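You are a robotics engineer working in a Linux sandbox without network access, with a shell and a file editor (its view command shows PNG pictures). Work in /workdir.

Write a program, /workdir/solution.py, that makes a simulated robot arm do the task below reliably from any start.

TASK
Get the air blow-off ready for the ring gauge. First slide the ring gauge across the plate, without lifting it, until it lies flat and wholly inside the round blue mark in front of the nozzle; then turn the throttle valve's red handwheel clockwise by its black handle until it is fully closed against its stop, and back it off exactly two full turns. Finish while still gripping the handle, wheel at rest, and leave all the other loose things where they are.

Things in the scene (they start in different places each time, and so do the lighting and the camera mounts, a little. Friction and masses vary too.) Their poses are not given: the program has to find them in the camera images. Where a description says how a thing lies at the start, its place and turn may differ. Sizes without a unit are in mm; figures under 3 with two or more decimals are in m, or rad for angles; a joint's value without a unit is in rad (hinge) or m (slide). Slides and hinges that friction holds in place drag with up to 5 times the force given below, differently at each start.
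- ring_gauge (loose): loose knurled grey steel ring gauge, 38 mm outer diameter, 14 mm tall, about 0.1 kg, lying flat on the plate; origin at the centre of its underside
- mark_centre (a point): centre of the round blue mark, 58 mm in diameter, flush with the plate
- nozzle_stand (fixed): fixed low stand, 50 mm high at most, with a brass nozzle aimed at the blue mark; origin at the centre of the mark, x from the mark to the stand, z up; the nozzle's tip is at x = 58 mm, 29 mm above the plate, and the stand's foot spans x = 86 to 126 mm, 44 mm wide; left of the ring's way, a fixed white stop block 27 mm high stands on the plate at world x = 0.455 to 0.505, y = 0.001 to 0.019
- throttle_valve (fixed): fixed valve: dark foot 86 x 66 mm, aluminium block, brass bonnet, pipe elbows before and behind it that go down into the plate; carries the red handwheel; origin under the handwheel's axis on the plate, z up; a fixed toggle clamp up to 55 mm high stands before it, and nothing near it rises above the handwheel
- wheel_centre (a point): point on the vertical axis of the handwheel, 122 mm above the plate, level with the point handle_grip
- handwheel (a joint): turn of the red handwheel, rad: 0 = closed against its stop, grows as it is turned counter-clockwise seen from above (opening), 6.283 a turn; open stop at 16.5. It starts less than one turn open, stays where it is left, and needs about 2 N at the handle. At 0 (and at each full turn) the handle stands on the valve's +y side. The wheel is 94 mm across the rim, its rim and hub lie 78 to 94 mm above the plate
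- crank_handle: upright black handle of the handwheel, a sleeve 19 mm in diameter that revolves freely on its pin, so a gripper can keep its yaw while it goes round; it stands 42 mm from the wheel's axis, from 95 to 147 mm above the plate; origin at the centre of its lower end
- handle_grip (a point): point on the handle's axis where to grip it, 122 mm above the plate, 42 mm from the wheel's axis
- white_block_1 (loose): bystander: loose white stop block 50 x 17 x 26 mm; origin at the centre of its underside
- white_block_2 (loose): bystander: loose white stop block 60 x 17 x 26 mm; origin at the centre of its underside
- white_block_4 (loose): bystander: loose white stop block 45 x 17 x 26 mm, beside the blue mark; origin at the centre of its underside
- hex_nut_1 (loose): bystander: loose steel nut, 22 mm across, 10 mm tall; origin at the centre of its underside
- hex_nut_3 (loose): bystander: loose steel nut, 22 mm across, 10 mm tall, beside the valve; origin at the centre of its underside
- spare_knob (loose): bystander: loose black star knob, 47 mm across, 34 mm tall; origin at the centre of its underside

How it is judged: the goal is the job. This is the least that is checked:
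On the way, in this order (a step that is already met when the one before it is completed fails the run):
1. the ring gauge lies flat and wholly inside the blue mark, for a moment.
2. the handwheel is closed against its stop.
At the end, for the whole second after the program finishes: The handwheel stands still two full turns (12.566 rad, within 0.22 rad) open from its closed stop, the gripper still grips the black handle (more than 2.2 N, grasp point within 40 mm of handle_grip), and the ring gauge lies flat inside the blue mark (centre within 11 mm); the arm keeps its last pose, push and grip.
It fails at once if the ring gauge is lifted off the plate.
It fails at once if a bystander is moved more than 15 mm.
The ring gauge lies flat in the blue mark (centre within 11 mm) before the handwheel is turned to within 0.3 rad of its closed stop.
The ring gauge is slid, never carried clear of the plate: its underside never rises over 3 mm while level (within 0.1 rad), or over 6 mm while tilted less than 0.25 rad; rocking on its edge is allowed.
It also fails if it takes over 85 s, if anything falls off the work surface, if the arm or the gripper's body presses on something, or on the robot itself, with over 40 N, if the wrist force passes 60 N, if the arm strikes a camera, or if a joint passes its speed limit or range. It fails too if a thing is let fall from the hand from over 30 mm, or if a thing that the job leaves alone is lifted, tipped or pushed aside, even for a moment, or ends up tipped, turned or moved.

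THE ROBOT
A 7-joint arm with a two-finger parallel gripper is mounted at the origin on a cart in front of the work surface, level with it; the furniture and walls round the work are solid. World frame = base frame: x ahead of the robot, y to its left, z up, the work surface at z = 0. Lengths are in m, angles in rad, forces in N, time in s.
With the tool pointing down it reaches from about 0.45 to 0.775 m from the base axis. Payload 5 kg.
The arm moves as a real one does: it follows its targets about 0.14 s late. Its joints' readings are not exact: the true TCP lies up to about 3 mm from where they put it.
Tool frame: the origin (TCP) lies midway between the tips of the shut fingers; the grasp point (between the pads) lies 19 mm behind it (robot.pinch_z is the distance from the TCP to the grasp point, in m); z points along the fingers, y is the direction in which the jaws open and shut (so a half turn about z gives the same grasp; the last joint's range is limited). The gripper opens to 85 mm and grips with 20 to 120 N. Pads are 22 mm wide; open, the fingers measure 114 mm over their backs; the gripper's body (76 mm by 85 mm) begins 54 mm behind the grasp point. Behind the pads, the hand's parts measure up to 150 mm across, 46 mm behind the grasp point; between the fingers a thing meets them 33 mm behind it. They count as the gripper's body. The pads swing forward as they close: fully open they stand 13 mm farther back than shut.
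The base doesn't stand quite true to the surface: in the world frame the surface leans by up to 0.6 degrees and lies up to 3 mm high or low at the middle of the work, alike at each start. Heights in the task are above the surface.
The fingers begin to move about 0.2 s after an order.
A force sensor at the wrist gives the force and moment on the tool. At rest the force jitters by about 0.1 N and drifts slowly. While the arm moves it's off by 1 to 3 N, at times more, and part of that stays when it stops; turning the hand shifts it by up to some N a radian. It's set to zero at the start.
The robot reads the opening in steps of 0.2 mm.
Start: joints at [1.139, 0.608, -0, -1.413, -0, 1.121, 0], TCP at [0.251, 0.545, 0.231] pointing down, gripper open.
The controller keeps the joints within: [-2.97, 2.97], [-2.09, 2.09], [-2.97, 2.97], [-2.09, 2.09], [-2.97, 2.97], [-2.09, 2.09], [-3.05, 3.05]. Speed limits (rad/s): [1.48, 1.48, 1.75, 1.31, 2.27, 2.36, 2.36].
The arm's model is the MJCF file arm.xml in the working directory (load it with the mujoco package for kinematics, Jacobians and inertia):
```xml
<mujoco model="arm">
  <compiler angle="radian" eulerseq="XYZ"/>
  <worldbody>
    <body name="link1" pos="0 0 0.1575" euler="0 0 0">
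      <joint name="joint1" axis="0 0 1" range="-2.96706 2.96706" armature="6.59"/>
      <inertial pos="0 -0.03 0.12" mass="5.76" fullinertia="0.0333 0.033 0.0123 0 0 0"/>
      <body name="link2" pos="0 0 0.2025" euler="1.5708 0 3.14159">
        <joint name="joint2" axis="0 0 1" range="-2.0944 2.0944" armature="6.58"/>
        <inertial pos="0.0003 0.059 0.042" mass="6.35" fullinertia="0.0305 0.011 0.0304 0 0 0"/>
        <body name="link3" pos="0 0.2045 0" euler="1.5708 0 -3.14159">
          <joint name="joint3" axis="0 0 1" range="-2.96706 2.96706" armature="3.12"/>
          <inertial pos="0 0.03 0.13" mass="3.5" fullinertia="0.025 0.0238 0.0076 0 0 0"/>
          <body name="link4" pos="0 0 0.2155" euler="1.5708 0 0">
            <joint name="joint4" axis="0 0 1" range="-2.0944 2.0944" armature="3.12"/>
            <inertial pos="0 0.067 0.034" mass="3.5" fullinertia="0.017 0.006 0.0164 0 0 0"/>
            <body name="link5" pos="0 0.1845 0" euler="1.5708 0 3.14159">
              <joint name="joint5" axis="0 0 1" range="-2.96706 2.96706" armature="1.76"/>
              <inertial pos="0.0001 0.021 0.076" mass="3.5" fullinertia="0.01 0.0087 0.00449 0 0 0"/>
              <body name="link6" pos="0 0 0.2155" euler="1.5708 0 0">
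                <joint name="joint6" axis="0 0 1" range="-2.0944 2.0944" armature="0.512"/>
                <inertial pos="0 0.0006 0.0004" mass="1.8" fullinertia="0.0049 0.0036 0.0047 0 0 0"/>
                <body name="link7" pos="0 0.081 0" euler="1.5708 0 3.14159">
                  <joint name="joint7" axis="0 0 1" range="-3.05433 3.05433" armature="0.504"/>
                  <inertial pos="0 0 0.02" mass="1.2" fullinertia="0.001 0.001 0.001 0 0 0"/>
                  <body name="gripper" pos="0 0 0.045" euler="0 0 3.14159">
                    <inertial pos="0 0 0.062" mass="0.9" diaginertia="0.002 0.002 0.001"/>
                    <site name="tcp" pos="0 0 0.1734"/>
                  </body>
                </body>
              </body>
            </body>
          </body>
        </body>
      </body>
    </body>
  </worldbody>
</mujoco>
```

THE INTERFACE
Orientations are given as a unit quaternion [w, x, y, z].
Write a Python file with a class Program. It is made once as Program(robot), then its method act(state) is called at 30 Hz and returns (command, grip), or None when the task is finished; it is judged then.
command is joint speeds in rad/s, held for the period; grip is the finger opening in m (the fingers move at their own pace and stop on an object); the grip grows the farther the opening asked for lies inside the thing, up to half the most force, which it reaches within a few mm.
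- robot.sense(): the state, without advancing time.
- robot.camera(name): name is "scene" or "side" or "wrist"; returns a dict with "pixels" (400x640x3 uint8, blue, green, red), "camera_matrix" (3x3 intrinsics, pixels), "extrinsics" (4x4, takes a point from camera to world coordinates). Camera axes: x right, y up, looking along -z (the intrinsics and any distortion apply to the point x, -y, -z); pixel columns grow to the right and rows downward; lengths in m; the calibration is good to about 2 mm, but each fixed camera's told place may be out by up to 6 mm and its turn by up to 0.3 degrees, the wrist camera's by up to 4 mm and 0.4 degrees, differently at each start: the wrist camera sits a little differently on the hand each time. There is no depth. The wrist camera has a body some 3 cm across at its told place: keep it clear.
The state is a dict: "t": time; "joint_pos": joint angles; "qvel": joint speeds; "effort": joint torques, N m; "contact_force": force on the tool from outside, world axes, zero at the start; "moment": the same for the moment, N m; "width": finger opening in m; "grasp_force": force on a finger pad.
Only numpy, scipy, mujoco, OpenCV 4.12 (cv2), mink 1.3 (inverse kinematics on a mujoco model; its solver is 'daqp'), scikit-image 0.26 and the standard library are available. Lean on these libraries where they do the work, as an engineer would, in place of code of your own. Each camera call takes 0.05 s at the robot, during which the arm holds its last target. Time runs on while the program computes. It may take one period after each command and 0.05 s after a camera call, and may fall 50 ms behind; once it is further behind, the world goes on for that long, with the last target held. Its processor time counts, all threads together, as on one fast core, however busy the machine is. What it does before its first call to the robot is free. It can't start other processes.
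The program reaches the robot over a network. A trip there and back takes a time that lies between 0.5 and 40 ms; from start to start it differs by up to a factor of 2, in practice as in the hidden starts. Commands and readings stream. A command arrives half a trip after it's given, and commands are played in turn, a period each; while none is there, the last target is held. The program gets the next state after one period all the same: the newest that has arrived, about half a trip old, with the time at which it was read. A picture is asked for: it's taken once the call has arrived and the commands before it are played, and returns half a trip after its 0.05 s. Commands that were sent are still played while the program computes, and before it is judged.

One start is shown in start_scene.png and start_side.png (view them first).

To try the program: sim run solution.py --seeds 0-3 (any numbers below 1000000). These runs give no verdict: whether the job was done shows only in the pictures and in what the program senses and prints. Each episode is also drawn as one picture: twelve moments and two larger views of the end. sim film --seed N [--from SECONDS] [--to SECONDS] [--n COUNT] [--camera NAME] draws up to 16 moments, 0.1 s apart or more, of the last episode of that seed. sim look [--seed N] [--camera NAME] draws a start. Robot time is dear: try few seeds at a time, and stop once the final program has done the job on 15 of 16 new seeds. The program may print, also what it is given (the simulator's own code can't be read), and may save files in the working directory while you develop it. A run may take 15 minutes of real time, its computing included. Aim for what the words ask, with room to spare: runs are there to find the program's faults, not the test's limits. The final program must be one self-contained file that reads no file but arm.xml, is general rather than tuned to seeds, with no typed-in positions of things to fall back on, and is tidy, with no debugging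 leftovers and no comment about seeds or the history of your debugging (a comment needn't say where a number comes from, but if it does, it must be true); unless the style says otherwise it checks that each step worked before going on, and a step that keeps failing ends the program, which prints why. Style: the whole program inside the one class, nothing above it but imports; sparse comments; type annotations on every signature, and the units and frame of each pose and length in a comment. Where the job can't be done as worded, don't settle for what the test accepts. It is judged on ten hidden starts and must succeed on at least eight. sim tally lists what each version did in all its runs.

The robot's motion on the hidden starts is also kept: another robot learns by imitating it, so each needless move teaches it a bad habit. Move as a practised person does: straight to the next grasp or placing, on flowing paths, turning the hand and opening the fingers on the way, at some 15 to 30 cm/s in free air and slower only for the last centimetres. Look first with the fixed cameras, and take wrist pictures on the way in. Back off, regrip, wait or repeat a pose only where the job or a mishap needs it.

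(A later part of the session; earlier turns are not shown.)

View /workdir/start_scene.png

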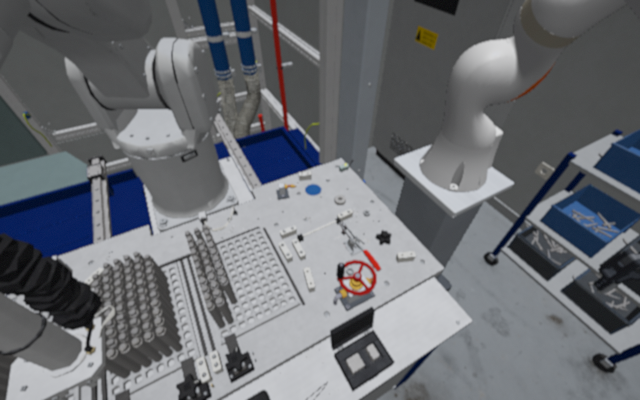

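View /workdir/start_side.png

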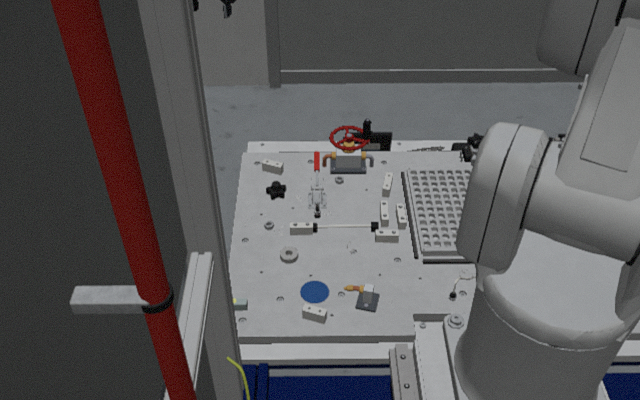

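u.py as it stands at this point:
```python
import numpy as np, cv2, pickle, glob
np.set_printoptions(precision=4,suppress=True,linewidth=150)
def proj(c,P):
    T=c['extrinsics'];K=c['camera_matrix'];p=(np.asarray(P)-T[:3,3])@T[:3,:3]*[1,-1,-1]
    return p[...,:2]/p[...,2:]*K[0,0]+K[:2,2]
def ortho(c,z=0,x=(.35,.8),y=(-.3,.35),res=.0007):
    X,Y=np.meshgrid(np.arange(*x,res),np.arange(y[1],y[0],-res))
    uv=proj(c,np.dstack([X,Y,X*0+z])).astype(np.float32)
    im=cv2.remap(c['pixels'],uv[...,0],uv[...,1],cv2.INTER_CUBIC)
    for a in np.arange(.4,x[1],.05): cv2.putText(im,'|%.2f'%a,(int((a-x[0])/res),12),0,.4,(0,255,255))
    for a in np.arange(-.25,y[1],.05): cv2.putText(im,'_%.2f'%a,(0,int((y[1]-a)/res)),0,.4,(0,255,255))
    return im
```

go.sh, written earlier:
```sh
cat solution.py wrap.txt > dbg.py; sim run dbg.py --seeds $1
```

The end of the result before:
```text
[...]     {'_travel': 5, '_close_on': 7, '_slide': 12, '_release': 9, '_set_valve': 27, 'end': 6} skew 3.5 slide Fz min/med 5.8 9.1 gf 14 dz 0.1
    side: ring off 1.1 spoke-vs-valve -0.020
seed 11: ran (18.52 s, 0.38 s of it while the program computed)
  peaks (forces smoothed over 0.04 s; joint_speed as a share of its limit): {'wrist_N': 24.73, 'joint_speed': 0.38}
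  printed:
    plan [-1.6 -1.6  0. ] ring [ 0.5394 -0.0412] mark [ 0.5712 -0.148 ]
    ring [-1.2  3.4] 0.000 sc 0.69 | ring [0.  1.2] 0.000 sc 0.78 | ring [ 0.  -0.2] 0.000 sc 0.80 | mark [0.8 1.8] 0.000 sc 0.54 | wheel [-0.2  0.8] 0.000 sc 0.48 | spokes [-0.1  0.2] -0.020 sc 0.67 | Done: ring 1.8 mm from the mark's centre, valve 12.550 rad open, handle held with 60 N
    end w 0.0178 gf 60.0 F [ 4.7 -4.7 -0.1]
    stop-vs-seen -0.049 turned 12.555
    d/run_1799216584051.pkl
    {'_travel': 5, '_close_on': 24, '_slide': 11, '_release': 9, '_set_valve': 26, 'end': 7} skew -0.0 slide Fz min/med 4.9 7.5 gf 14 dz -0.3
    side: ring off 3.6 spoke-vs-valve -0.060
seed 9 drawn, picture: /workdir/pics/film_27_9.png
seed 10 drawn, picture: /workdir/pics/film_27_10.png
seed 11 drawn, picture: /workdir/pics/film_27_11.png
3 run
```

```bash
cd /workdir; sh go.sh 6; sim film --seed 6 --from 4.2 --to 7.4 --n 9 --camera wrist; cat solution.py; awk 'length>120' solution.py
```

```text
seed 6: stopped at 3.73 s: the arm or the gripper's body pressed on something with over 40 N (arm forearm on door_post_c0) (3.73 s, 0.3 s of it while the program computed)
  peaks (forces smoothed over 0.04 s; joint_speed as a share of its limit): {'wrist_N': 3.45, 'joint_speed': 0.4}
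  printed:
    plan [ 0.2   -0.8    0.032] ring [ 0.5404 -0.196 ] mark [ 0.5848 -0.082 ]
    ring [-9.4 -2.6] 0.000 sc 0.74 | 
seed 6 drawn, picture: /workdir/pics/film_28_6.png
1 run
picture: /workdir/pics/part_1_6.png
from typing import Callable, Iterable, Iterator

import cv2
import mink
import mujoco
import numpy as np
from scipy.interpolate import BSpline


class Program:
    """Slides the ring gauge into the blue mark, shuts the valve and backs it off two turns.

    A hand pose is [x, y, z, yaw]: the TCP in the world frame (m) with the tool pointing down, and
    the bearing (rad about world z, from +x) of the hand's camera side, square to the jaws' travel.
    """

    DT = 1 / 30  # s
    SPEED_LIMITS = np.array([1.48, 1.48, 1.75, 1.31, 2.27, 2.36, 2.36])  # rad/s
    # Sizes in m; heights are above the plate.
    MARK_RADIUS = 0.029
    RING_RADIUS = 0.019
    BORE_RADIUS = 0.008
    RING_HEIGHT = 0.014
    BLOCK_SIZE = (0.045, 0.017, 0.026)
    RIM_HEIGHT = 0.084
    CRANK = 0.042
    HANDLE_WIDTH = 0.019
    HANDLE_GRIP = 0.125
    HANDLE_TOP = 0.147
    WIDE_OPENING = 0.056
    OPENING = 0.048
    MIN_SCORE = 0.25

    def __init__(self, robot: object) -> None:
        cv2.setNumThreads(1)
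        self.robot = robot
        self.model = mujoco.MjModel.from_xml_path("arm.xml")
        self.data = mujoco.MjData(self.model)
        self.arm = mink.Configuration(self.model)
        self.reach = mink.FrameTask("tcp", "site", position_cost=1.0, orientation_cost=0.3)
        self.elbow = mink.PostureTask(self.model, cost=[0, 0, 0.01, 0, 0, 0, 0])
        self.elbow.set_target(np.zeros(7))
        self.limits = [mink.ConfigurationLimit(self.model, min_distance_from_limits=0.02)]
        self.state = robot.sense()
        self.arm.update(self.state["joint_pos"])
        self.target = self._hand()  # commanded hand pose
        self.grip = 0.085  # commanded opening, m
        self.ring_grip_z = 0.006  # world z of the TCP on the ring, m
        self.skew = 0.0  # error in the wrist camera's told place, m along the jaws' travel
        self.script = self._job()

    def act(self, state: dict) -> tuple[np.ndarray, float] | None:
        self.state = state
        try:
            return next(self.script), self.grip
        except StopIteration:
            return None
        except RuntimeError as fault:
            print(f"Stopped: {fault}")
            return None

    def _job(self) -> Iterator:
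        self._survey()
        yield from self._retry(self._place_ring, "the ring gauge could not be slid into the mark")
        yield from self._retry(self._grip_handle, "the handle could not be gripped")
        yield from self._set_valve()

    @staticmethod
    def _retry(step: Callable, complaint: str) -> Iterator:
        for _ in range(3):
            if (yield from step()):
                return
        raise RuntimeError(complaint)

    # ---- ring gauge ----

    def _place_ring(self) -> Iterator:
        yaw, last_yaw, bow = self._plan_slide()
        start, above = self.target, np.array([*self.ring, 0.0, yaw])  # hand poses
        if start[2] > self.HANDLE_TOP:
            # Swing round the base, high enough to pass over the valve.
            half = (start + above) / 2
            half[:2] *= 0.56 / np.linalg.norm(half[:2])
            route = [self._at(half, 0.24), self._at(above, 0.19)]
        else:
            route = [self._at(start, 0.13), self._at(above, 0.13)]
        self.grip = self.WIDE_OPENING
        yield from self._travel(route + [self._at(above, 0.07), self._at(above, self.ring_grip_z)],
                                self._sight_ring, 0.08)
        rest = self.state["contact_force"].copy()
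        if (yield from self._close_on(2 * self.RING_RADIUS, 0.0018)):
            self._sight_held_ring()
            for _ in range(3):
                before = self._hand()[:2]
                yield from self._slide(self.mark - self.ring, bow, last_yaw, rest)
                view = [self._look("wrist")]
                self.ring = self._find(view, "ring", self.ring + self._hand()[:2] - before, 0.014, 0.001)[0]
                self.mark = self._find(view, "mark", self.mark, 0.014, 0.001)[0]
                if np.linalg.norm(self.mark - self.ring) < 0.005:
                    yield from self._release(2 * self.RING_RADIUS)
                    return True
                bow = 0.0
        else:
            self.ring_grip_z -= 0.002
        yield from self._release(2 * self.RING_RADIUS)
        return False

    def _sight_ring(self) -> np.ndarray:
        """Corrects ring and mark from the wrist camera; returns the shift (world xy, m)."""
        shift = self._find([self._look("wrist")], "ring", self.ring, 0.02, 0.001)[0] - self.ring
        self.ring, self.mark = self.ring + shift, self.mark + shift
        return shift

    def _sight_held_ring(self) -> None:
        """The jaws centre the ring, so any sideways offset seen now is the wrist camera's own error."""
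        hand = self._hand()[:2]  # world xy, m
        seen = self._find([self._look("wrist")], "ring", hand, 0.014, 0.001)[0]
        error = (seen - hand) @ self._jaws()  # m
        self.skew += error
        self.ring, self.mark = seen - error * self._jaws(), self.mark - error * self._jaws()

    def _bowed(self, move: np.ndarray, bow: float, part: float | np.ndarray) -> np.ndarray:
        # move and result: world xy, m; bow: sideways bulge of the way, m, positive to the left
        left = self._turned(move, np.pi / 2) / np.linalg.norm(move)
        return np.multiply.outer(part, move) + np.multiply.outer(4 * bow * part * (1 - part), left)

    def _plan_slide(self) -> tuple[float, float, float]:
        """First and last hand yaw (rad) and bow (m) of the most direct slide that clears everything."""
        part = np.linspace(0, 1, 16)
        # Hand frame, m: one disc for the ring and two for each finger, open at both ends of the way.
        radii = np.array([self.RING_RADIUS] + [0.010] * 4)
        opening = [self.WIDE_OPENING] + [2 * self.RING_RADIUS] * (len(part) - 2) + [self.OPENING]
        discs = np.array([[[0, 0]] + [[x, side * (width / 2 + 0.007)] for x in (-0.005, 0.005) for side in (-1, 1)]
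                          for width in opening])
        first, twist, bow = (grid.ravel() for grid in np.meshgrid(
            np.linspace(-1.6, 1.6, 17), np.linspace(-1, 1, 5), np.linspace(-0.08, 0.08, 21)))
        ways = np.array([self.ring + self._bowed(self.mark - self.ring, size, part) for size in bow])
        swept = ways[:, :, None] + self._turned(discs, (first[:, None] + np.outer(twist, part))[..., None])
        # Rectangles as (world xy, yaw, size, wanted gap), m and rad. The last is the fixed stop block with
        # the row of fixtures beyond it; its gap also allows for the fixed cameras' error.
        obstacles = [(self.mark + offset, yaw, size, 0.012) for offset, yaw, size in self.near_mark]
        obstacles.append((np.array([0.58, 0.01]), 0.0, (0.25, 0.018), 0.022))
        cost, least = abs(bow) + 0.01 * abs(first) + 0.02 * abs(twist), np.inf
        for centre, yaw, size, wanted in obstacles:
            outside = np.maximum(np.abs(self._turned(swept - centre, -yaw)) - np.divide(size, 2), 0)
            gaps = (np.linalg.norm(outside, axis=-1) - radii).min(axis=1)
            cost += 10 * np.maximum(wanted - gaps, 0).sum(axis=1)
            least = np.minimum(least, gaps.min(axis=1))
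        best = (cost + 10 * (least < 0.005)).argmin()
        if least[best] < 0.002:
            raise RuntimeError("there is no clear way from the ring gauge to the mark")
        return first[best], first[best] + twist[best], bow[best]

    def _slide(self, move: np.ndarray, bow: float, yaw: float, rest: np.ndarray) -> Iterator:
        """Drags the ring by `move` (world xy, m); `rest` is the wrist's reading with the hand free (N).

        The hand sinks more steeply than the plate can lean, so the lightly held ring stays down on it.
        """
        start = self.target
        steps = round((0.4 + (np.linalg.norm(move) + abs(bow)) / 0.13) / self.DT)
        for step in range(1, steps + 7):
            part = self._ease(step / steps)
            force = self.state["contact_force"] - rest
            if np.linalg.norm(force) > 35:
                raise RuntimeError("the ring gauge is blocked")
            place = start[:2] + self._bowed(move, bow, part)
            sink = 0.015 * np.linalg.norm(place - self.target[:2]) * np.clip((9 - force[2]) / 3, -2, 1)
            yield self._command(np.array([*place, self.target[2] - sink, start[3] + part * (yaw - start[3])]))

    # ---- valve ----

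    def _handle(self) -> np.ndarray:
        # world xy, m
        return self.wheel + self.CRANK * self._unit(self.handle_angle)

    def _sight_handle(self) -> np.ndarray:
        """Corrects the wheel from the wrist camera; returns the handle's shift (world xy, m)."""
        before, view = self._handle(), self._look("wrist")
        rough = self._fit([view], "wheel", self.wheel, 0.018, 0.001)[0]
        # The rim's apparent size settles the camera's height above it (offsets in m).
        views = [{**view, "eye": view["eye"] + [0, 0, dz]} for dz in np.linspace(-0.01, 0.01, 11)]
        view = max(views, key=lambda trial: self._fit([trial], "wheel", rough, 0.004, 0.0004)[2])
        self.wheel = self._find([view], "wheel", rough, 0.004, 0.001)[0]
        angles = self.handle_angle + np.linspace(-0.3, 0.3, 11)
        self.handle_angle = self._find([view], "spokes", self.wheel, 0.0, 0.0002, angles)[1]
        return self._handle() - before

    def _grip_handle(self) -> Iterator:
        start = self.target
        above = np.array([*self._handle(), 0.0, np.clip(start[3], -0.3, 1.0)])  # hand pose
        high, low = self.HANDLE_TOP + 0.07, self.HANDLE_GRIP - self.robot.pinch_z  # world z, m
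        route = [self._at(start, start[2] + 0.09), self._at(0.8 * start + 0.2 * above, high - 0.03),
                 self._at(above, high), self._at(above, low + 0.07), self._at(above, low)]
        yield from self._travel(route, self._sight_handle, 0.075)
        self.rest = self.state["contact_force"].copy()  # world, N
        if (yield from self._close_on(self.HANDLE_WIDTH, 0.006)):
            return True
        yield from self._release(self.HANDLE_WIDTH)
        return False

    def _set_valve(self) -> Iterator:
        # The hand circles `pivot` (world xy, m) at `radius` (m); rates are in rad/s.
        self.pivot = self.target[:2] - self.CRANK * self._unit(self.handle_angle)
        self.radius = self.CRANK
        expected = self.handle_angle - (self.handle_angle - self.shut_angle) % (2 * np.pi)
        rate, drags = 0.0, []
        while True:
            angle, push = self._feel_crank()
            drags.append(push)
            drag = np.median(drags[10:]) if len(drags) > 20 else 10.0
            if push > drag + (8.0 if angle < expected + 0.3 else 16.0):
                break
            if angle < expected - 0.6:
                raise RuntimeError("the handwheel's closed stop was not found")
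            left = max(self.handle_angle - expected - 0.1, 0.0)
            rate = min(rate + 6 * self.DT, 3.0, np.sqrt(0.35 ** 2 + 2 * 4 * left))
            yield self._crank(-rate)
        if angle > expected + 0.3:
            raise RuntimeError("the handwheel jammed before its closed stop")

        goal, rate = angle + 4 * np.pi, 0.5
        while (left := goal - self.handle_angle) > 1e-6:
            rate = min(rate + 6 * self.DT, 3.0, np.sqrt(2 * 4 * left), left / self.DT)
            yield self._crank(rate)
        for _ in range(10):
            yield self._crank(0.0)
        opened = self._feel_crank()[0] - angle
        if abs(opened - 4 * np.pi) > 0.12:
            raise RuntimeError("the handwheel did not reach two turns")
        print(f"Done: ring {1000 * np.linalg.norm(self.ring - self.mark):.1f} mm from the mark's centre, "
              f"valve {opened:.3f} rad open, handle held with {self.state['grasp_force']:.0f} N")

    def _feel_crank(self) -> tuple[float, float]:
        """Measured angle of the hand about the pivot (rad, unwrapped) and anticlockwise force on it (N)."""
        x, y = self._turned(self._hand()[:2] - self.pivot, -self.handle_angle)
        angle = self.handle_angle + np.arctan2(y, x)
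        return angle, (self.state["contact_force"] - self.rest)[:2] @ self._unit(angle + np.pi / 2)

    def _crank(self, rate: float) -> np.ndarray:
        """One period of turning at `rate` rad/s; the circle gives way to radial and vertical force."""
        force = self.state["contact_force"] - self.rest
        if not self._holds(self.HANDLE_WIDTH):
            raise RuntimeError("the handle slipped out of the gripper")
        if np.linalg.norm(force) > 45:
            raise RuntimeError("the handwheel takes too much force")
        outward = self._unit(self._feel_crank()[0])
        give = 0.0002 * (force[:2] @ outward) * self.DT  # m
        self.pivot = self.pivot + give * outward
        self.radius += 0.3 * give
        self.handle_angle += rate * self.DT
        place = self.pivot + self.radius * self._unit(self.handle_angle)
        return self._command(np.array([*place, self.target[2] + 0.00005 * force[2] * self.DT, self.target[3]]))

    # ---- arm and gripper ----

    def _hand(self) -> np.ndarray:
        """Measured hand pose."""
        self.data.qpos[:] = self.state["joint_pos"]
        mujoco.mj_kinematics(self.model, self.data)
        tcp = self.data.site("tcp")
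        return np.array([*tcp.xpos, np.arctan2(tcp.xmat[3], tcp.xmat[0])])

    def _command(self, pose: np.ndarray) -> np.ndarray:
        """Joint speeds (rad/s) that take the arm's target to a hand pose in one period."""
        self.target = pose
        down = mink.SO3.from_z_radians(pose[3]) @ mink.SO3.from_x_radians(np.pi)
        self.reach.set_target(mink.SE3.from_rotation_and_translation(down, pose[:3]))
        before = self.arm.q
        for _ in range(2):
            step = mink.solve_ik(self.arm, [self.reach, self.elbow], self.DT, "daqp", 1e-6, limits=self.limits)
            self.arm.integrate_inplace(step, self.DT)
        speeds = (self.arm.q - before) / self.DT
        speeds /= max(1.0, np.max(np.abs(speeds) / (0.8 * self.SPEED_LIMITS)))
        self.arm.update(before + speeds * self.DT)
        return speeds

    @staticmethod
    def _at(pose: np.ndarray, z: float) -> np.ndarray:
        # the same hand pose at world height z, m
        return np.array([pose[0], pose[1], z, pose[3]])

    @staticmethod
    def _ease(part: float) -> float:
        part = min(max(part, 0.0), 1.0)
        return part * part * (3 - 2 * part)

    def _travel(self, route: list, look: Callable | None, look_from: float) -> Iterator:
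        """Follows a spline shaped by the hand poses in `route`.

        `look` is called `look_from` m before the end; its shift is blended into the rest of the way.
        """
        degree = min(3, len(route))
        knots = np.r_[[0] * degree, np.linspace(0, 1, len(route) + 2 - degree), [1] * degree]
        poses = BSpline(knots, np.array([self.target] + route), degree)(np.linspace(0, 1, 400))
        along = np.r_[0, np.cumsum(np.linalg.norm(np.diff(poses, axis=0) * [1, 1, 1, 0.05], axis=1))]  # m
        left, speed, shift = along[-1], 0.0, np.zeros(4)
        free = self.state["contact_force"].copy()
        while left > 1e-6:
            limit = np.sqrt(2 * 0.3 * left)
            if look:
                limit = min(limit, np.sqrt(0.1 ** 2 + 2 * 0.6 * max(left - look_from, 0.0)))
                if left <= look_from:
                    shift[:2], look, look_from = look(), None, left
            speed = min(speed + 0.8 * self.DT, 0.3, limit)
            left = max(left - speed * self.DT, 0.0)
            pose = np.array([np.interp(along[-1] - left, along, column) for column in poses.T])
            yield self._command(pose + shift * self._ease((look_from - left) / 0.04))
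            if np.linalg.norm(self.state["contact_force"] - free) > 30:
                raise RuntimeError("the hand ran into something")

    def _holds(self, width: float) -> bool:
        # width: m
        return self.state["grasp_force"] > 2.5 and abs(self.state["width"] - width) < 0.005

    def _jaws(self) -> np.ndarray:
        # direction of the jaws' travel, world xy
        return self._unit(self.target[3] + np.pi / 2)

    def _close_on(self, width: float, squeeze: float) -> Iterator:
        """Closes `squeeze` m into a thing `width` m wide, centring on it; returns whether it is held."""
        free, shut, held = self.state["contact_force"].copy(), width - squeeze, 0
        self.grip = width + 0.010
        for _ in range(60):
            sideways = (self.state["contact_force"] - free)[:2] @ self._jaws()
            if abs(sideways) < 8.0:
                self.grip = max(self.grip - 0.035 * self.DT, shut)
            yield self._command(self.target + [*(0.0004 * sideways * self.DT * self._jaws()), 0, 0])
            held = held + 1 if self.grip == shut and self._holds(width) else 0
            if held >= 4:
                return True
        return False

    def _release(self, width: float) -> Iterator:
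        # width: m, of the thing let go
        self.grip = self.OPENING
        for _ in range(45):
            yield self._command(self.target)
            if self.state["width"] > width + 0.005:
                return
        raise RuntimeError("the gripper does not open")

    # ---- vision ----
    # An outline is an (n, 6) array of edge points (m, from the thing's origin on the plate,
    # world axes) and their unit tangents. `eye` is the camera's place in the same frame.

    def _look(self, name: str) -> dict:
        shot = self.robot.camera(name)
        pose = shot["extrinsics"]  # camera to world, m
        turn = np.diag([1, -1, -1]) @ pose[:3, :3].T
        blue, green, red = cv2.split(cv2.GaussianBlur(shot["pixels"].astype(np.float32), (0, 0), 0.8))
        total = blue + green + red + 60
        skew = self.skew * self._jaws() if name == "wrist" else np.zeros(2)
        view = {"eye": pose[:3, 3] - [*skew, 0], "lens": shot["camera_matrix"] @ turn, "light": np.log(total)}
        for key, image, faint in (("grey", view["light"], 0.01),
                                  ("blue", np.maximum(blue - red, 0) / total, 0.02),
                                  ("red", np.maximum(red - np.maximum(green, 2 * green - blue), 0) / total, 0.03)):
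            du, dv = cv2.Sobel(image, -1, 1, 0, scale=0.125), cv2.Sobel(image, -1, 0, 1, scale=0.125)
            size = cv2.magnitude(du, dv) + faint
            view[key] = cv2.merge([du / size, dv / size])
        return view

    @staticmethod
    def _project(view: dict, points: np.ndarray) -> np.ndarray:
        # points: world, m; result: pixels
        rays = (points - view["eye"]) @ view["lens"].T
        return (rays[..., :2] / rays[..., 2:]).astype(np.float32)

    @staticmethod
    def _unit(angle: float | np.ndarray) -> np.ndarray:
        return np.stack([np.cos(angle), np.sin(angle)], axis=-1)

    @staticmethod
    def _turned(xy: np.ndarray, angle: float | np.ndarray) -> np.ndarray:
        cos, sin = np.cos(angle), np.sin(angle)
        return np.stack([cos * xy[..., 0] - sin * xy[..., 1], sin * xy[..., 0] + cos * xy[..., 1]], axis=-1)

    @classmethod
    def _arc(cls, radius: float, z: float, angles: np.ndarray | None = None) -> np.ndarray:
        # radius, z: m
        angles = np.arange(24) * np.pi / 12 if angles is None else angles
        flat = np.zeros(len(angles))
        return np.c_[radius * cls._unit(angles), flat + z, cls._unit(angles + np.pi / 2), flat]

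    @classmethod
    def _box(cls, size: tuple, eye: np.ndarray, yaw: float, top: bool = True) -> np.ndarray:
        # size: length, width, height in m
        rows = []
        for side in range(4):
            out, along = cls._unit(yaw + side * np.pi / 2), cls._unit(yaw + (side + 1) * np.pi / 2)
            depth, length = size[side % 2] / 2, size[1 - side % 2]
            heights = [size[2]] * top + [0.0] * bool(out @ eye[:2] > depth + 0.1 * eye[2])
            for offset in np.linspace(-0.42, 0.42, round(length / 0.005)) * length:
                rows += [[*(depth * out + offset * along), z, *along, 0.0] for z in heights]
        return np.array(rows)

    def _outline(self, thing: str, eye: np.ndarray, yaw: float) -> np.ndarray:
        facing = np.arctan2(eye[1], eye[0])
        if thing == "mark":
            return self._arc(self.MARK_RADIUS, 0.0)
        if thing == "ring":
            return np.r_[self._arc(self.RING_RADIUS, self.RING_HEIGHT),
                         self._arc(self.BORE_RADIUS, self.RING_HEIGHT)[::2],
                         self._arc(self.RING_RADIUS, 0.0, facing + np.linspace(-1.3, 1.3, 12))]
        if thing == "block":
            corners = self._turned(np.array([[1, 1], [1, -1], [-1, 1], [-1, -1]]) * self.BLOCK_SIZE[:2] / 2, yaw)
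            flanks = corners[np.argsort(corners @ self._unit(facing + np.pi / 2))[[0, -1]]]
            uprights = [[*corner, z, 0, 0, 1] for corner in flanks for z in np.linspace(0.004, 0.022, 6)]
            return np.r_[self._box(self.BLOCK_SIZE, eye, yaw), uprights]
        if thing == "stand":
            return self._box((0.040, 0.044, 0.003), eye, yaw) + [*(0.106 * self._unit(yaw)), 0, 0, 0, 0]
        if thing == "valve":
            return self._box((0.086, 0.066, 0.0), eye, yaw, top=False)
        if thing == "wheel":
            return np.r_[self._arc(0.047, self.RIM_HEIGHT), self._arc(0.037, self.RIM_HEIGHT)]
        return np.array([[*self._turned(np.array([reach, side]), spoke), self.RIM_HEIGHT, *self._unit(spoke), 0]
                         for spoke in yaw + np.arange(3) * 2 * np.pi / 3
                         for reach in np.linspace(0.016, 0.032, 5) for side in (-0.0035, 0.0035)])

    def _fit(self, views: list, thing: str, near: np.ndarray, span: float, step: float,
             yaws: Iterable = (0.0,)) -> tuple[np.ndarray, float, float]:
        """Best place (world xy, m), yaw (rad) and score of an outline within `span` m of `near`."""
        ticks = np.arange(-span, span + step / 2, step)
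        places = near + np.stack(np.meshgrid(ticks, ticks), axis=-1).reshape(-1, 2)
        channel = {"mark": "blue", "wheel": "red", "spokes": "red"}.get(thing, "grey")
        best = (near, 0.0, -np.inf)
        for yaw in yaws:
            scores = np.zeros(len(places))
            for view in views:
                outline = self._outline(thing, view["eye"] - [*near, 0], yaw)
                points = outline[:, :3] + [*near, 0]
                along = self._project(view, points + 1e-3 * outline[:, 3:]) - self._project(view, points)
                cos, sin = (along / np.linalg.norm(along, axis=1, keepdims=True)).T
                u, v, w = (np.float32(view["lens"][:, :2] @ (places - near).T)[:, :, None]
                           + np.float32(view["lens"] @ (points - view["eye"]).T)[:, None, :])
                du, dv = cv2.split(cv2.remap(view[channel], u / w, v / w, cv2.INTER_LINEAR))
                scores += (np.abs(du * sin - dv * cos) - np.abs(du * cos + dv * sin)).mean(axis=1) / len(views)
            if scores.max() > best[2]:
                best = (places[scores.argmax()], float(yaw), float(scores.max()))
        return best

    def _find(self, views: list, thing: str, near: np.ndarray, span: float, step: float,
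              yaws: Iterable | None = None) -> tuple[np.ndarray, float]:
        """Coarse, then fine fit: world xy in m and yaw in rad."""
        place, yaw, _ = self._fit(views, thing, near, span, step, (0.0,) if yaws is None else yaws)
        fine = (0.0,) if yaws is None else yaw + np.linspace(-0.1, 0.1, 11)
        place, yaw, score = self._fit(views, thing, place, step, step / 5, fine)
        if score < self.MIN_SCORE:
            raise RuntimeError(f"cannot find the {thing} in the pictures")
        return place, yaw

    def _agree(self, views: list, thing: str) -> tuple[np.ndarray, list]:
        """Mean place (world xy, m) of a thing within reach, and the views shifted to agree on it."""
        places = [self._find([view], thing, np.array([0.62, 0.0]), 0.35, 0.004)[0] for view in views]
        mean = np.mean(places, axis=0)
        if np.linalg.norm(places[0] - places[1]) > 0.04:
            raise RuntimeError(f"the fixed cameras disagree about the {thing}")
        return mean, [{**view, "eye": view["eye"] + [*(mean - place), 0]} for view, place in zip(views, places)]

    def _survey(self) -> None:
        # places: world xy, m; yaws and angles: about world z from +x, rad
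        fixed = [self._look("side"), self._look("scene")]
        half_turn = np.arange(-np.pi / 2, np.pi / 2, np.pi / 16)
        self.mark, views = self._agree(fixed, "mark")
        self.ring, _ = self._find(views, "ring", self.mark, 0.18, 0.003)
        _, stand_yaw = self._find(views, "stand", self.mark, 0.0, 0.001, np.arange(-2, 2, 0.04))
        beside = [self.mark + side * self._unit(stand_yaw + np.pi / 2) for side in (-0.06, 0.06)]
        blocks = [self._fit(views, "block", near, 0.05, 0.002, half_turn) for near in beside]
        best = max(score for _, _, score in blocks)
        if best < self.MIN_SCORE:
            raise RuntimeError("cannot find the white block beside the mark")
        # Footprints of the blocks and the nozzle stand: (offset from the mark in world axes, yaw, size), m and rad.
        self.near_mark = [(place - self.mark, yaw, self.BLOCK_SIZE[:2]) for place, yaw, score in blocks
                          if score > 0.7 * best
                          and np.linalg.norm([place - self.mark, place - self.ring], axis=1).min() > 0.025]
        self.near_mark.append((0.092 * self._unit(stand_yaw), stand_yaw, (0.068, 0.044)))
        self.wheel, views = self._agree(fixed, "wheel")
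        self.shut_angle = self._find(views, "valve", self.wheel, 0.003, 0.003, half_turn)[1] + np.pi / 2
        self.handle_angle = self._darkest_angle(views)

    def _darkest_angle(self, views: list) -> float:
        angles = np.arange(0, 2 * np.pi, 0.02)
        body = np.concatenate([self._arc(0.007, z)[::4, :3] for z in np.linspace(0.102, 0.138, 6)])  # m
        points = np.c_[self.wheel + self.CRANK * self._unit(angles), 0 * angles][:, None] + body
        light = [cv2.remap(view["light"], self._project(view, points), None, cv2.INTER_LINEAR) for view in views]
        return float(angles[np.max(light, axis=0).mean(axis=1).argmin()])
```

View /workdir/pics/film_28_6.png

```bash
cd /workdir; python - <<'E'
from u import *
import solution,mujoco
D=pickle.load(open(sorted(glob.glob('d/start*'))[7],'rb'))
class R:
    def sense(s):return D['s']
p=solution.Program(R())
for t in ([.531,-.198,.07,.2],[.4426,-.149,.006,0],[.454,-.157,.006,0]):
    for i in range(100):p._command(np.array(t))
    print(p.arm.q,p.arm.data.body('link4').xpos,p.arm.data.body('link6').xpos)
I=[]
for n in ('scene','side'):
    im=cv2.resize(cv2.convertScaleAbs(D[n]['pixels'],alpha=1.6),None,fx=2,fy=2,interpolation=cv2.INTER_CUBIC);I.append(im)
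cv2.imwrite('d/a.png',np.vstack(I))
E
```

View /workdir/d/a.png

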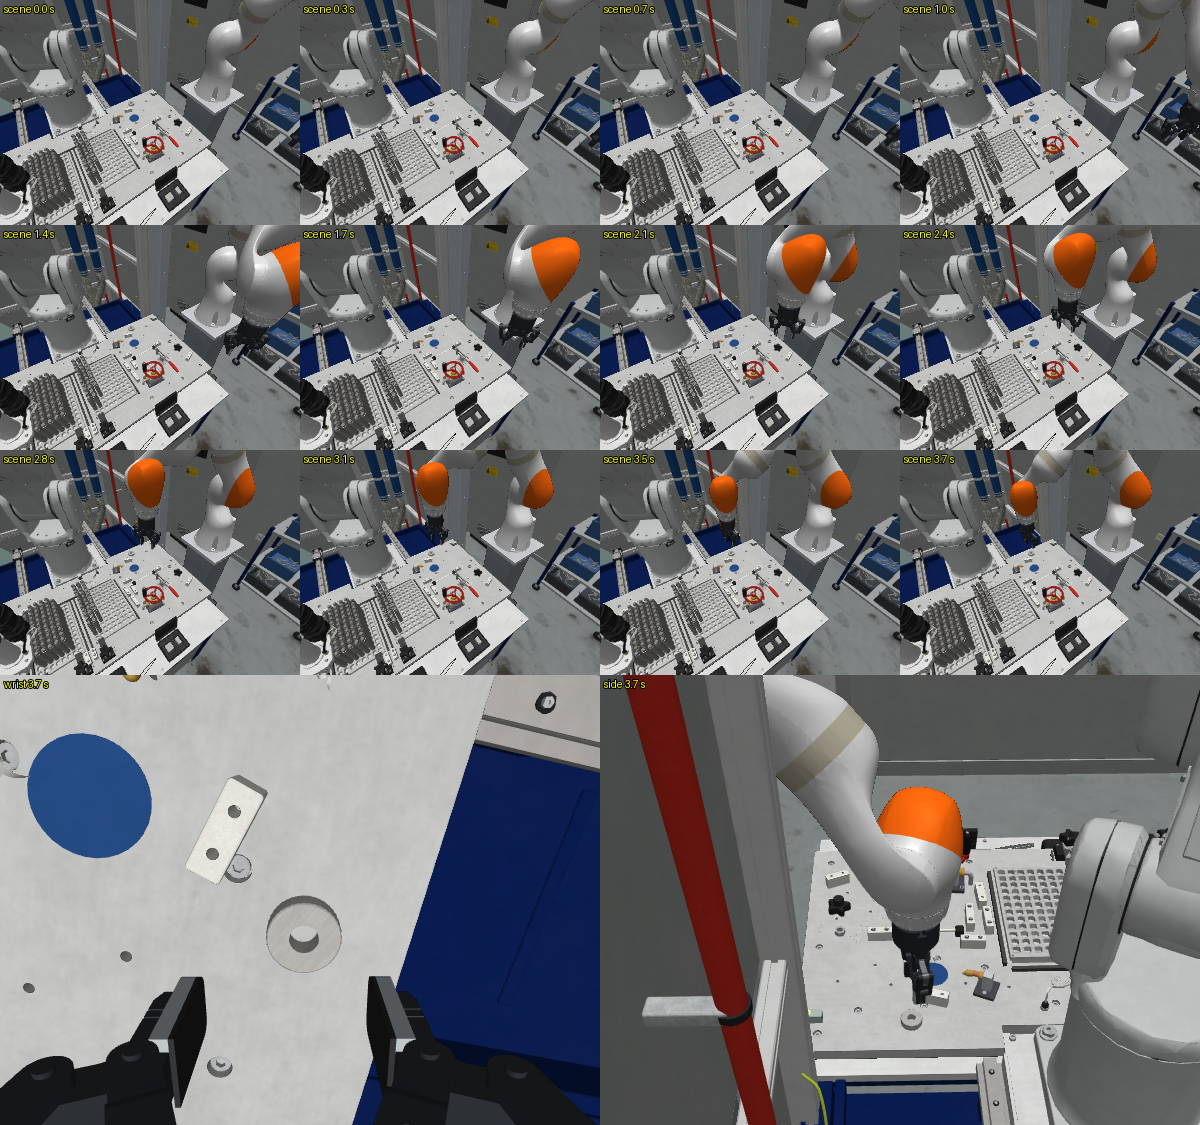

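```text
[-0.3569  0.7718 -0.     -1.6159 -0.      0.7539 -0.5569] [ 0.2745 -0.1023  0.661 ] [ 0.531  -0.198   0.3694]
[-0.3247  0.7615  0.     -1.9211 -0.      0.459  -0.3247] [ 0.2747 -0.0925  0.664 ] [ 0.4426 -0.149   0.3054]
[-0.3329  0.7768 -0.     -1.8813 -0.      0.4836 -0.3329] [ 0.2782 -0.0962  0.6595] [ 0.454  -0.157   0.3054]
```

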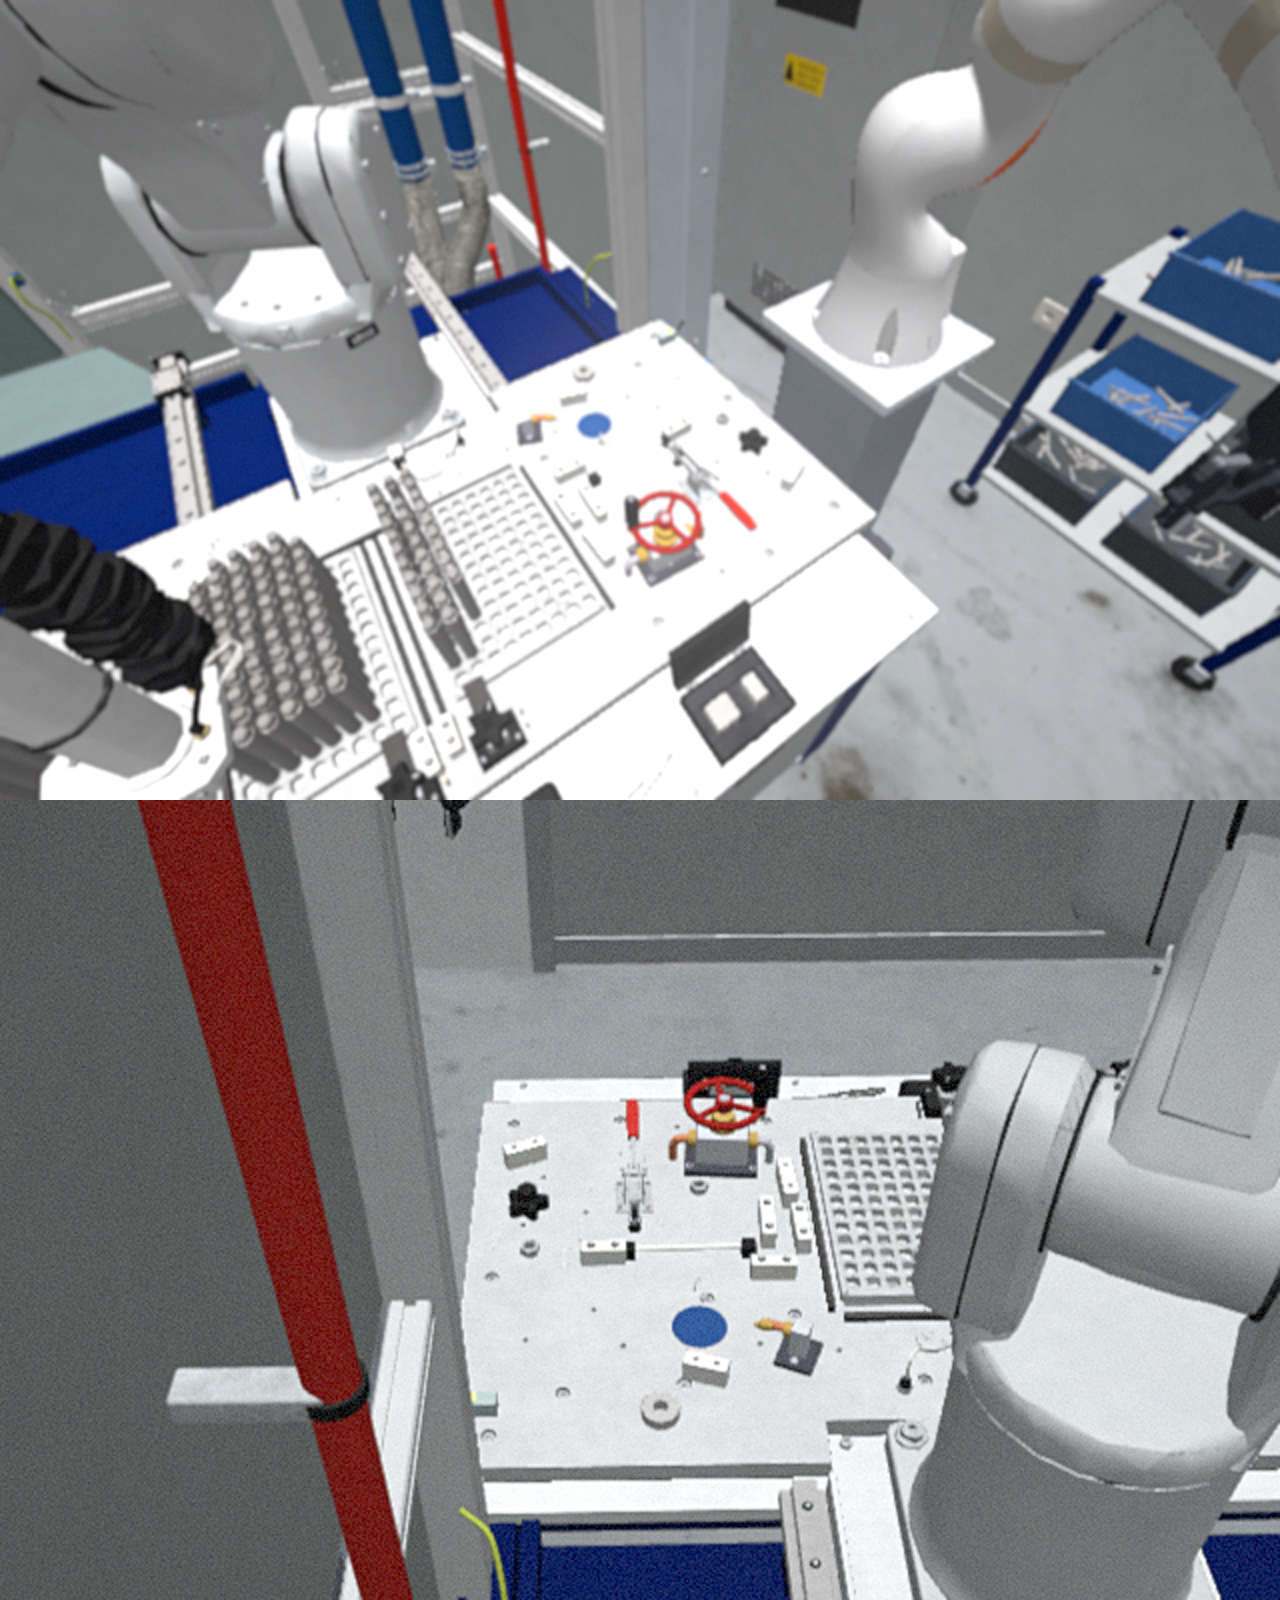

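```bash
cd /workdir; python - <<'E'
from u import *
D=pickle.load(open(sorted(glob.glob('d/start*'))[7],'rb'))
def ray(c,uv):
    T=c['extrinsics'];d=T[:3,:3]@(np.linalg.solve(c['camera_matrix'],[*uv,1])*[1,-1,-1]);return T[:3,3],d
for n,pts in (('side',[(395,20),(480,660),(378,20),(292,20)]),('scene',[(597,10),(620,335),(612,10),(643,10),(648,322),(730,10),(708,350)])):
    for uv in pts:
        o,d=ray(D[n],np.array(uv)/2);print(n,uv,[(y,round(float(o[0]+d[0]*(y-o[1])/d[1]),3)) for y in (-.18,-.2,-.22,-.25)])
I=[]
for f in sorted(glob.glob('d/run*')):
    L,P,F=pickle.load(open(f,'rb'));c=P[2][2]
    if c['extrinsics'][0,3]<.545 and c['extrinsics'][1,3]<-.14: I.append(ortho(c,0,(.2,.55),(-.35,-.05),.0006));print(c['extrinsics'][:3,3])
cv2.imwrite('d/a.png',np.hstack(I[-2:]))
E
```

View /workdir/d/a.png

```text
side (395, 20) [(-0.18, 0.357), (-0.2, 0.36), (-0.22, 0.364), (-0.25, 0.369)]
side (480, 660) [(-0.18, 0.359), (-0.2, 0.363), (-0.22, 0.366), (-0.25, 0.371)]
side (378, 20) [(-0.18, 0.346), (-0.2, 0.349), (-0.22, 0.353), (-0.25, 0.359)]
side (292, 20) [(-0.18, 0.29), (-0.2, 0.295), (-0.22, 0.3), (-0.25, 0.308)]
scene (597, 10) [(-0.18, 0.472), (-0.2, 0.461), (-0.22, 0.45), (-0.25, 0.433)]
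scene (620, 335) [(-0.18, 0.47), (-0.2, 0.459), (-0.22, 0.448), (-0.25, 0.432)]
scene (612, 10) [(-0.18, 0.452), (-0.2, 0.44), (-0.22, 0.429), (-0.25, 0.411)]
scene (643, 10) [(-0.18, 0.409), (-0.2, 0.396), (-0.22, 0.383), (-0.25, 0.364)]
scene (648, 322) [(-0.18, 0.412), (-0.2, 0.399), (-0.22, 0.387), (-0.25, 0.367)]
scene (730, 10) [(-0.18, 0.275), (-0.2, 0.258), (-0.22, 0.241), (-0.25, 0.216)]
scene (708, 350) [(-0.18, 0.269), (-0.2, 0.252), (-0.22, 0.235), (-0.25, 0.21)]
[ 0.5332 -0.1572  0.2449]
[ 0.532  -0.1728  0.2465]
```

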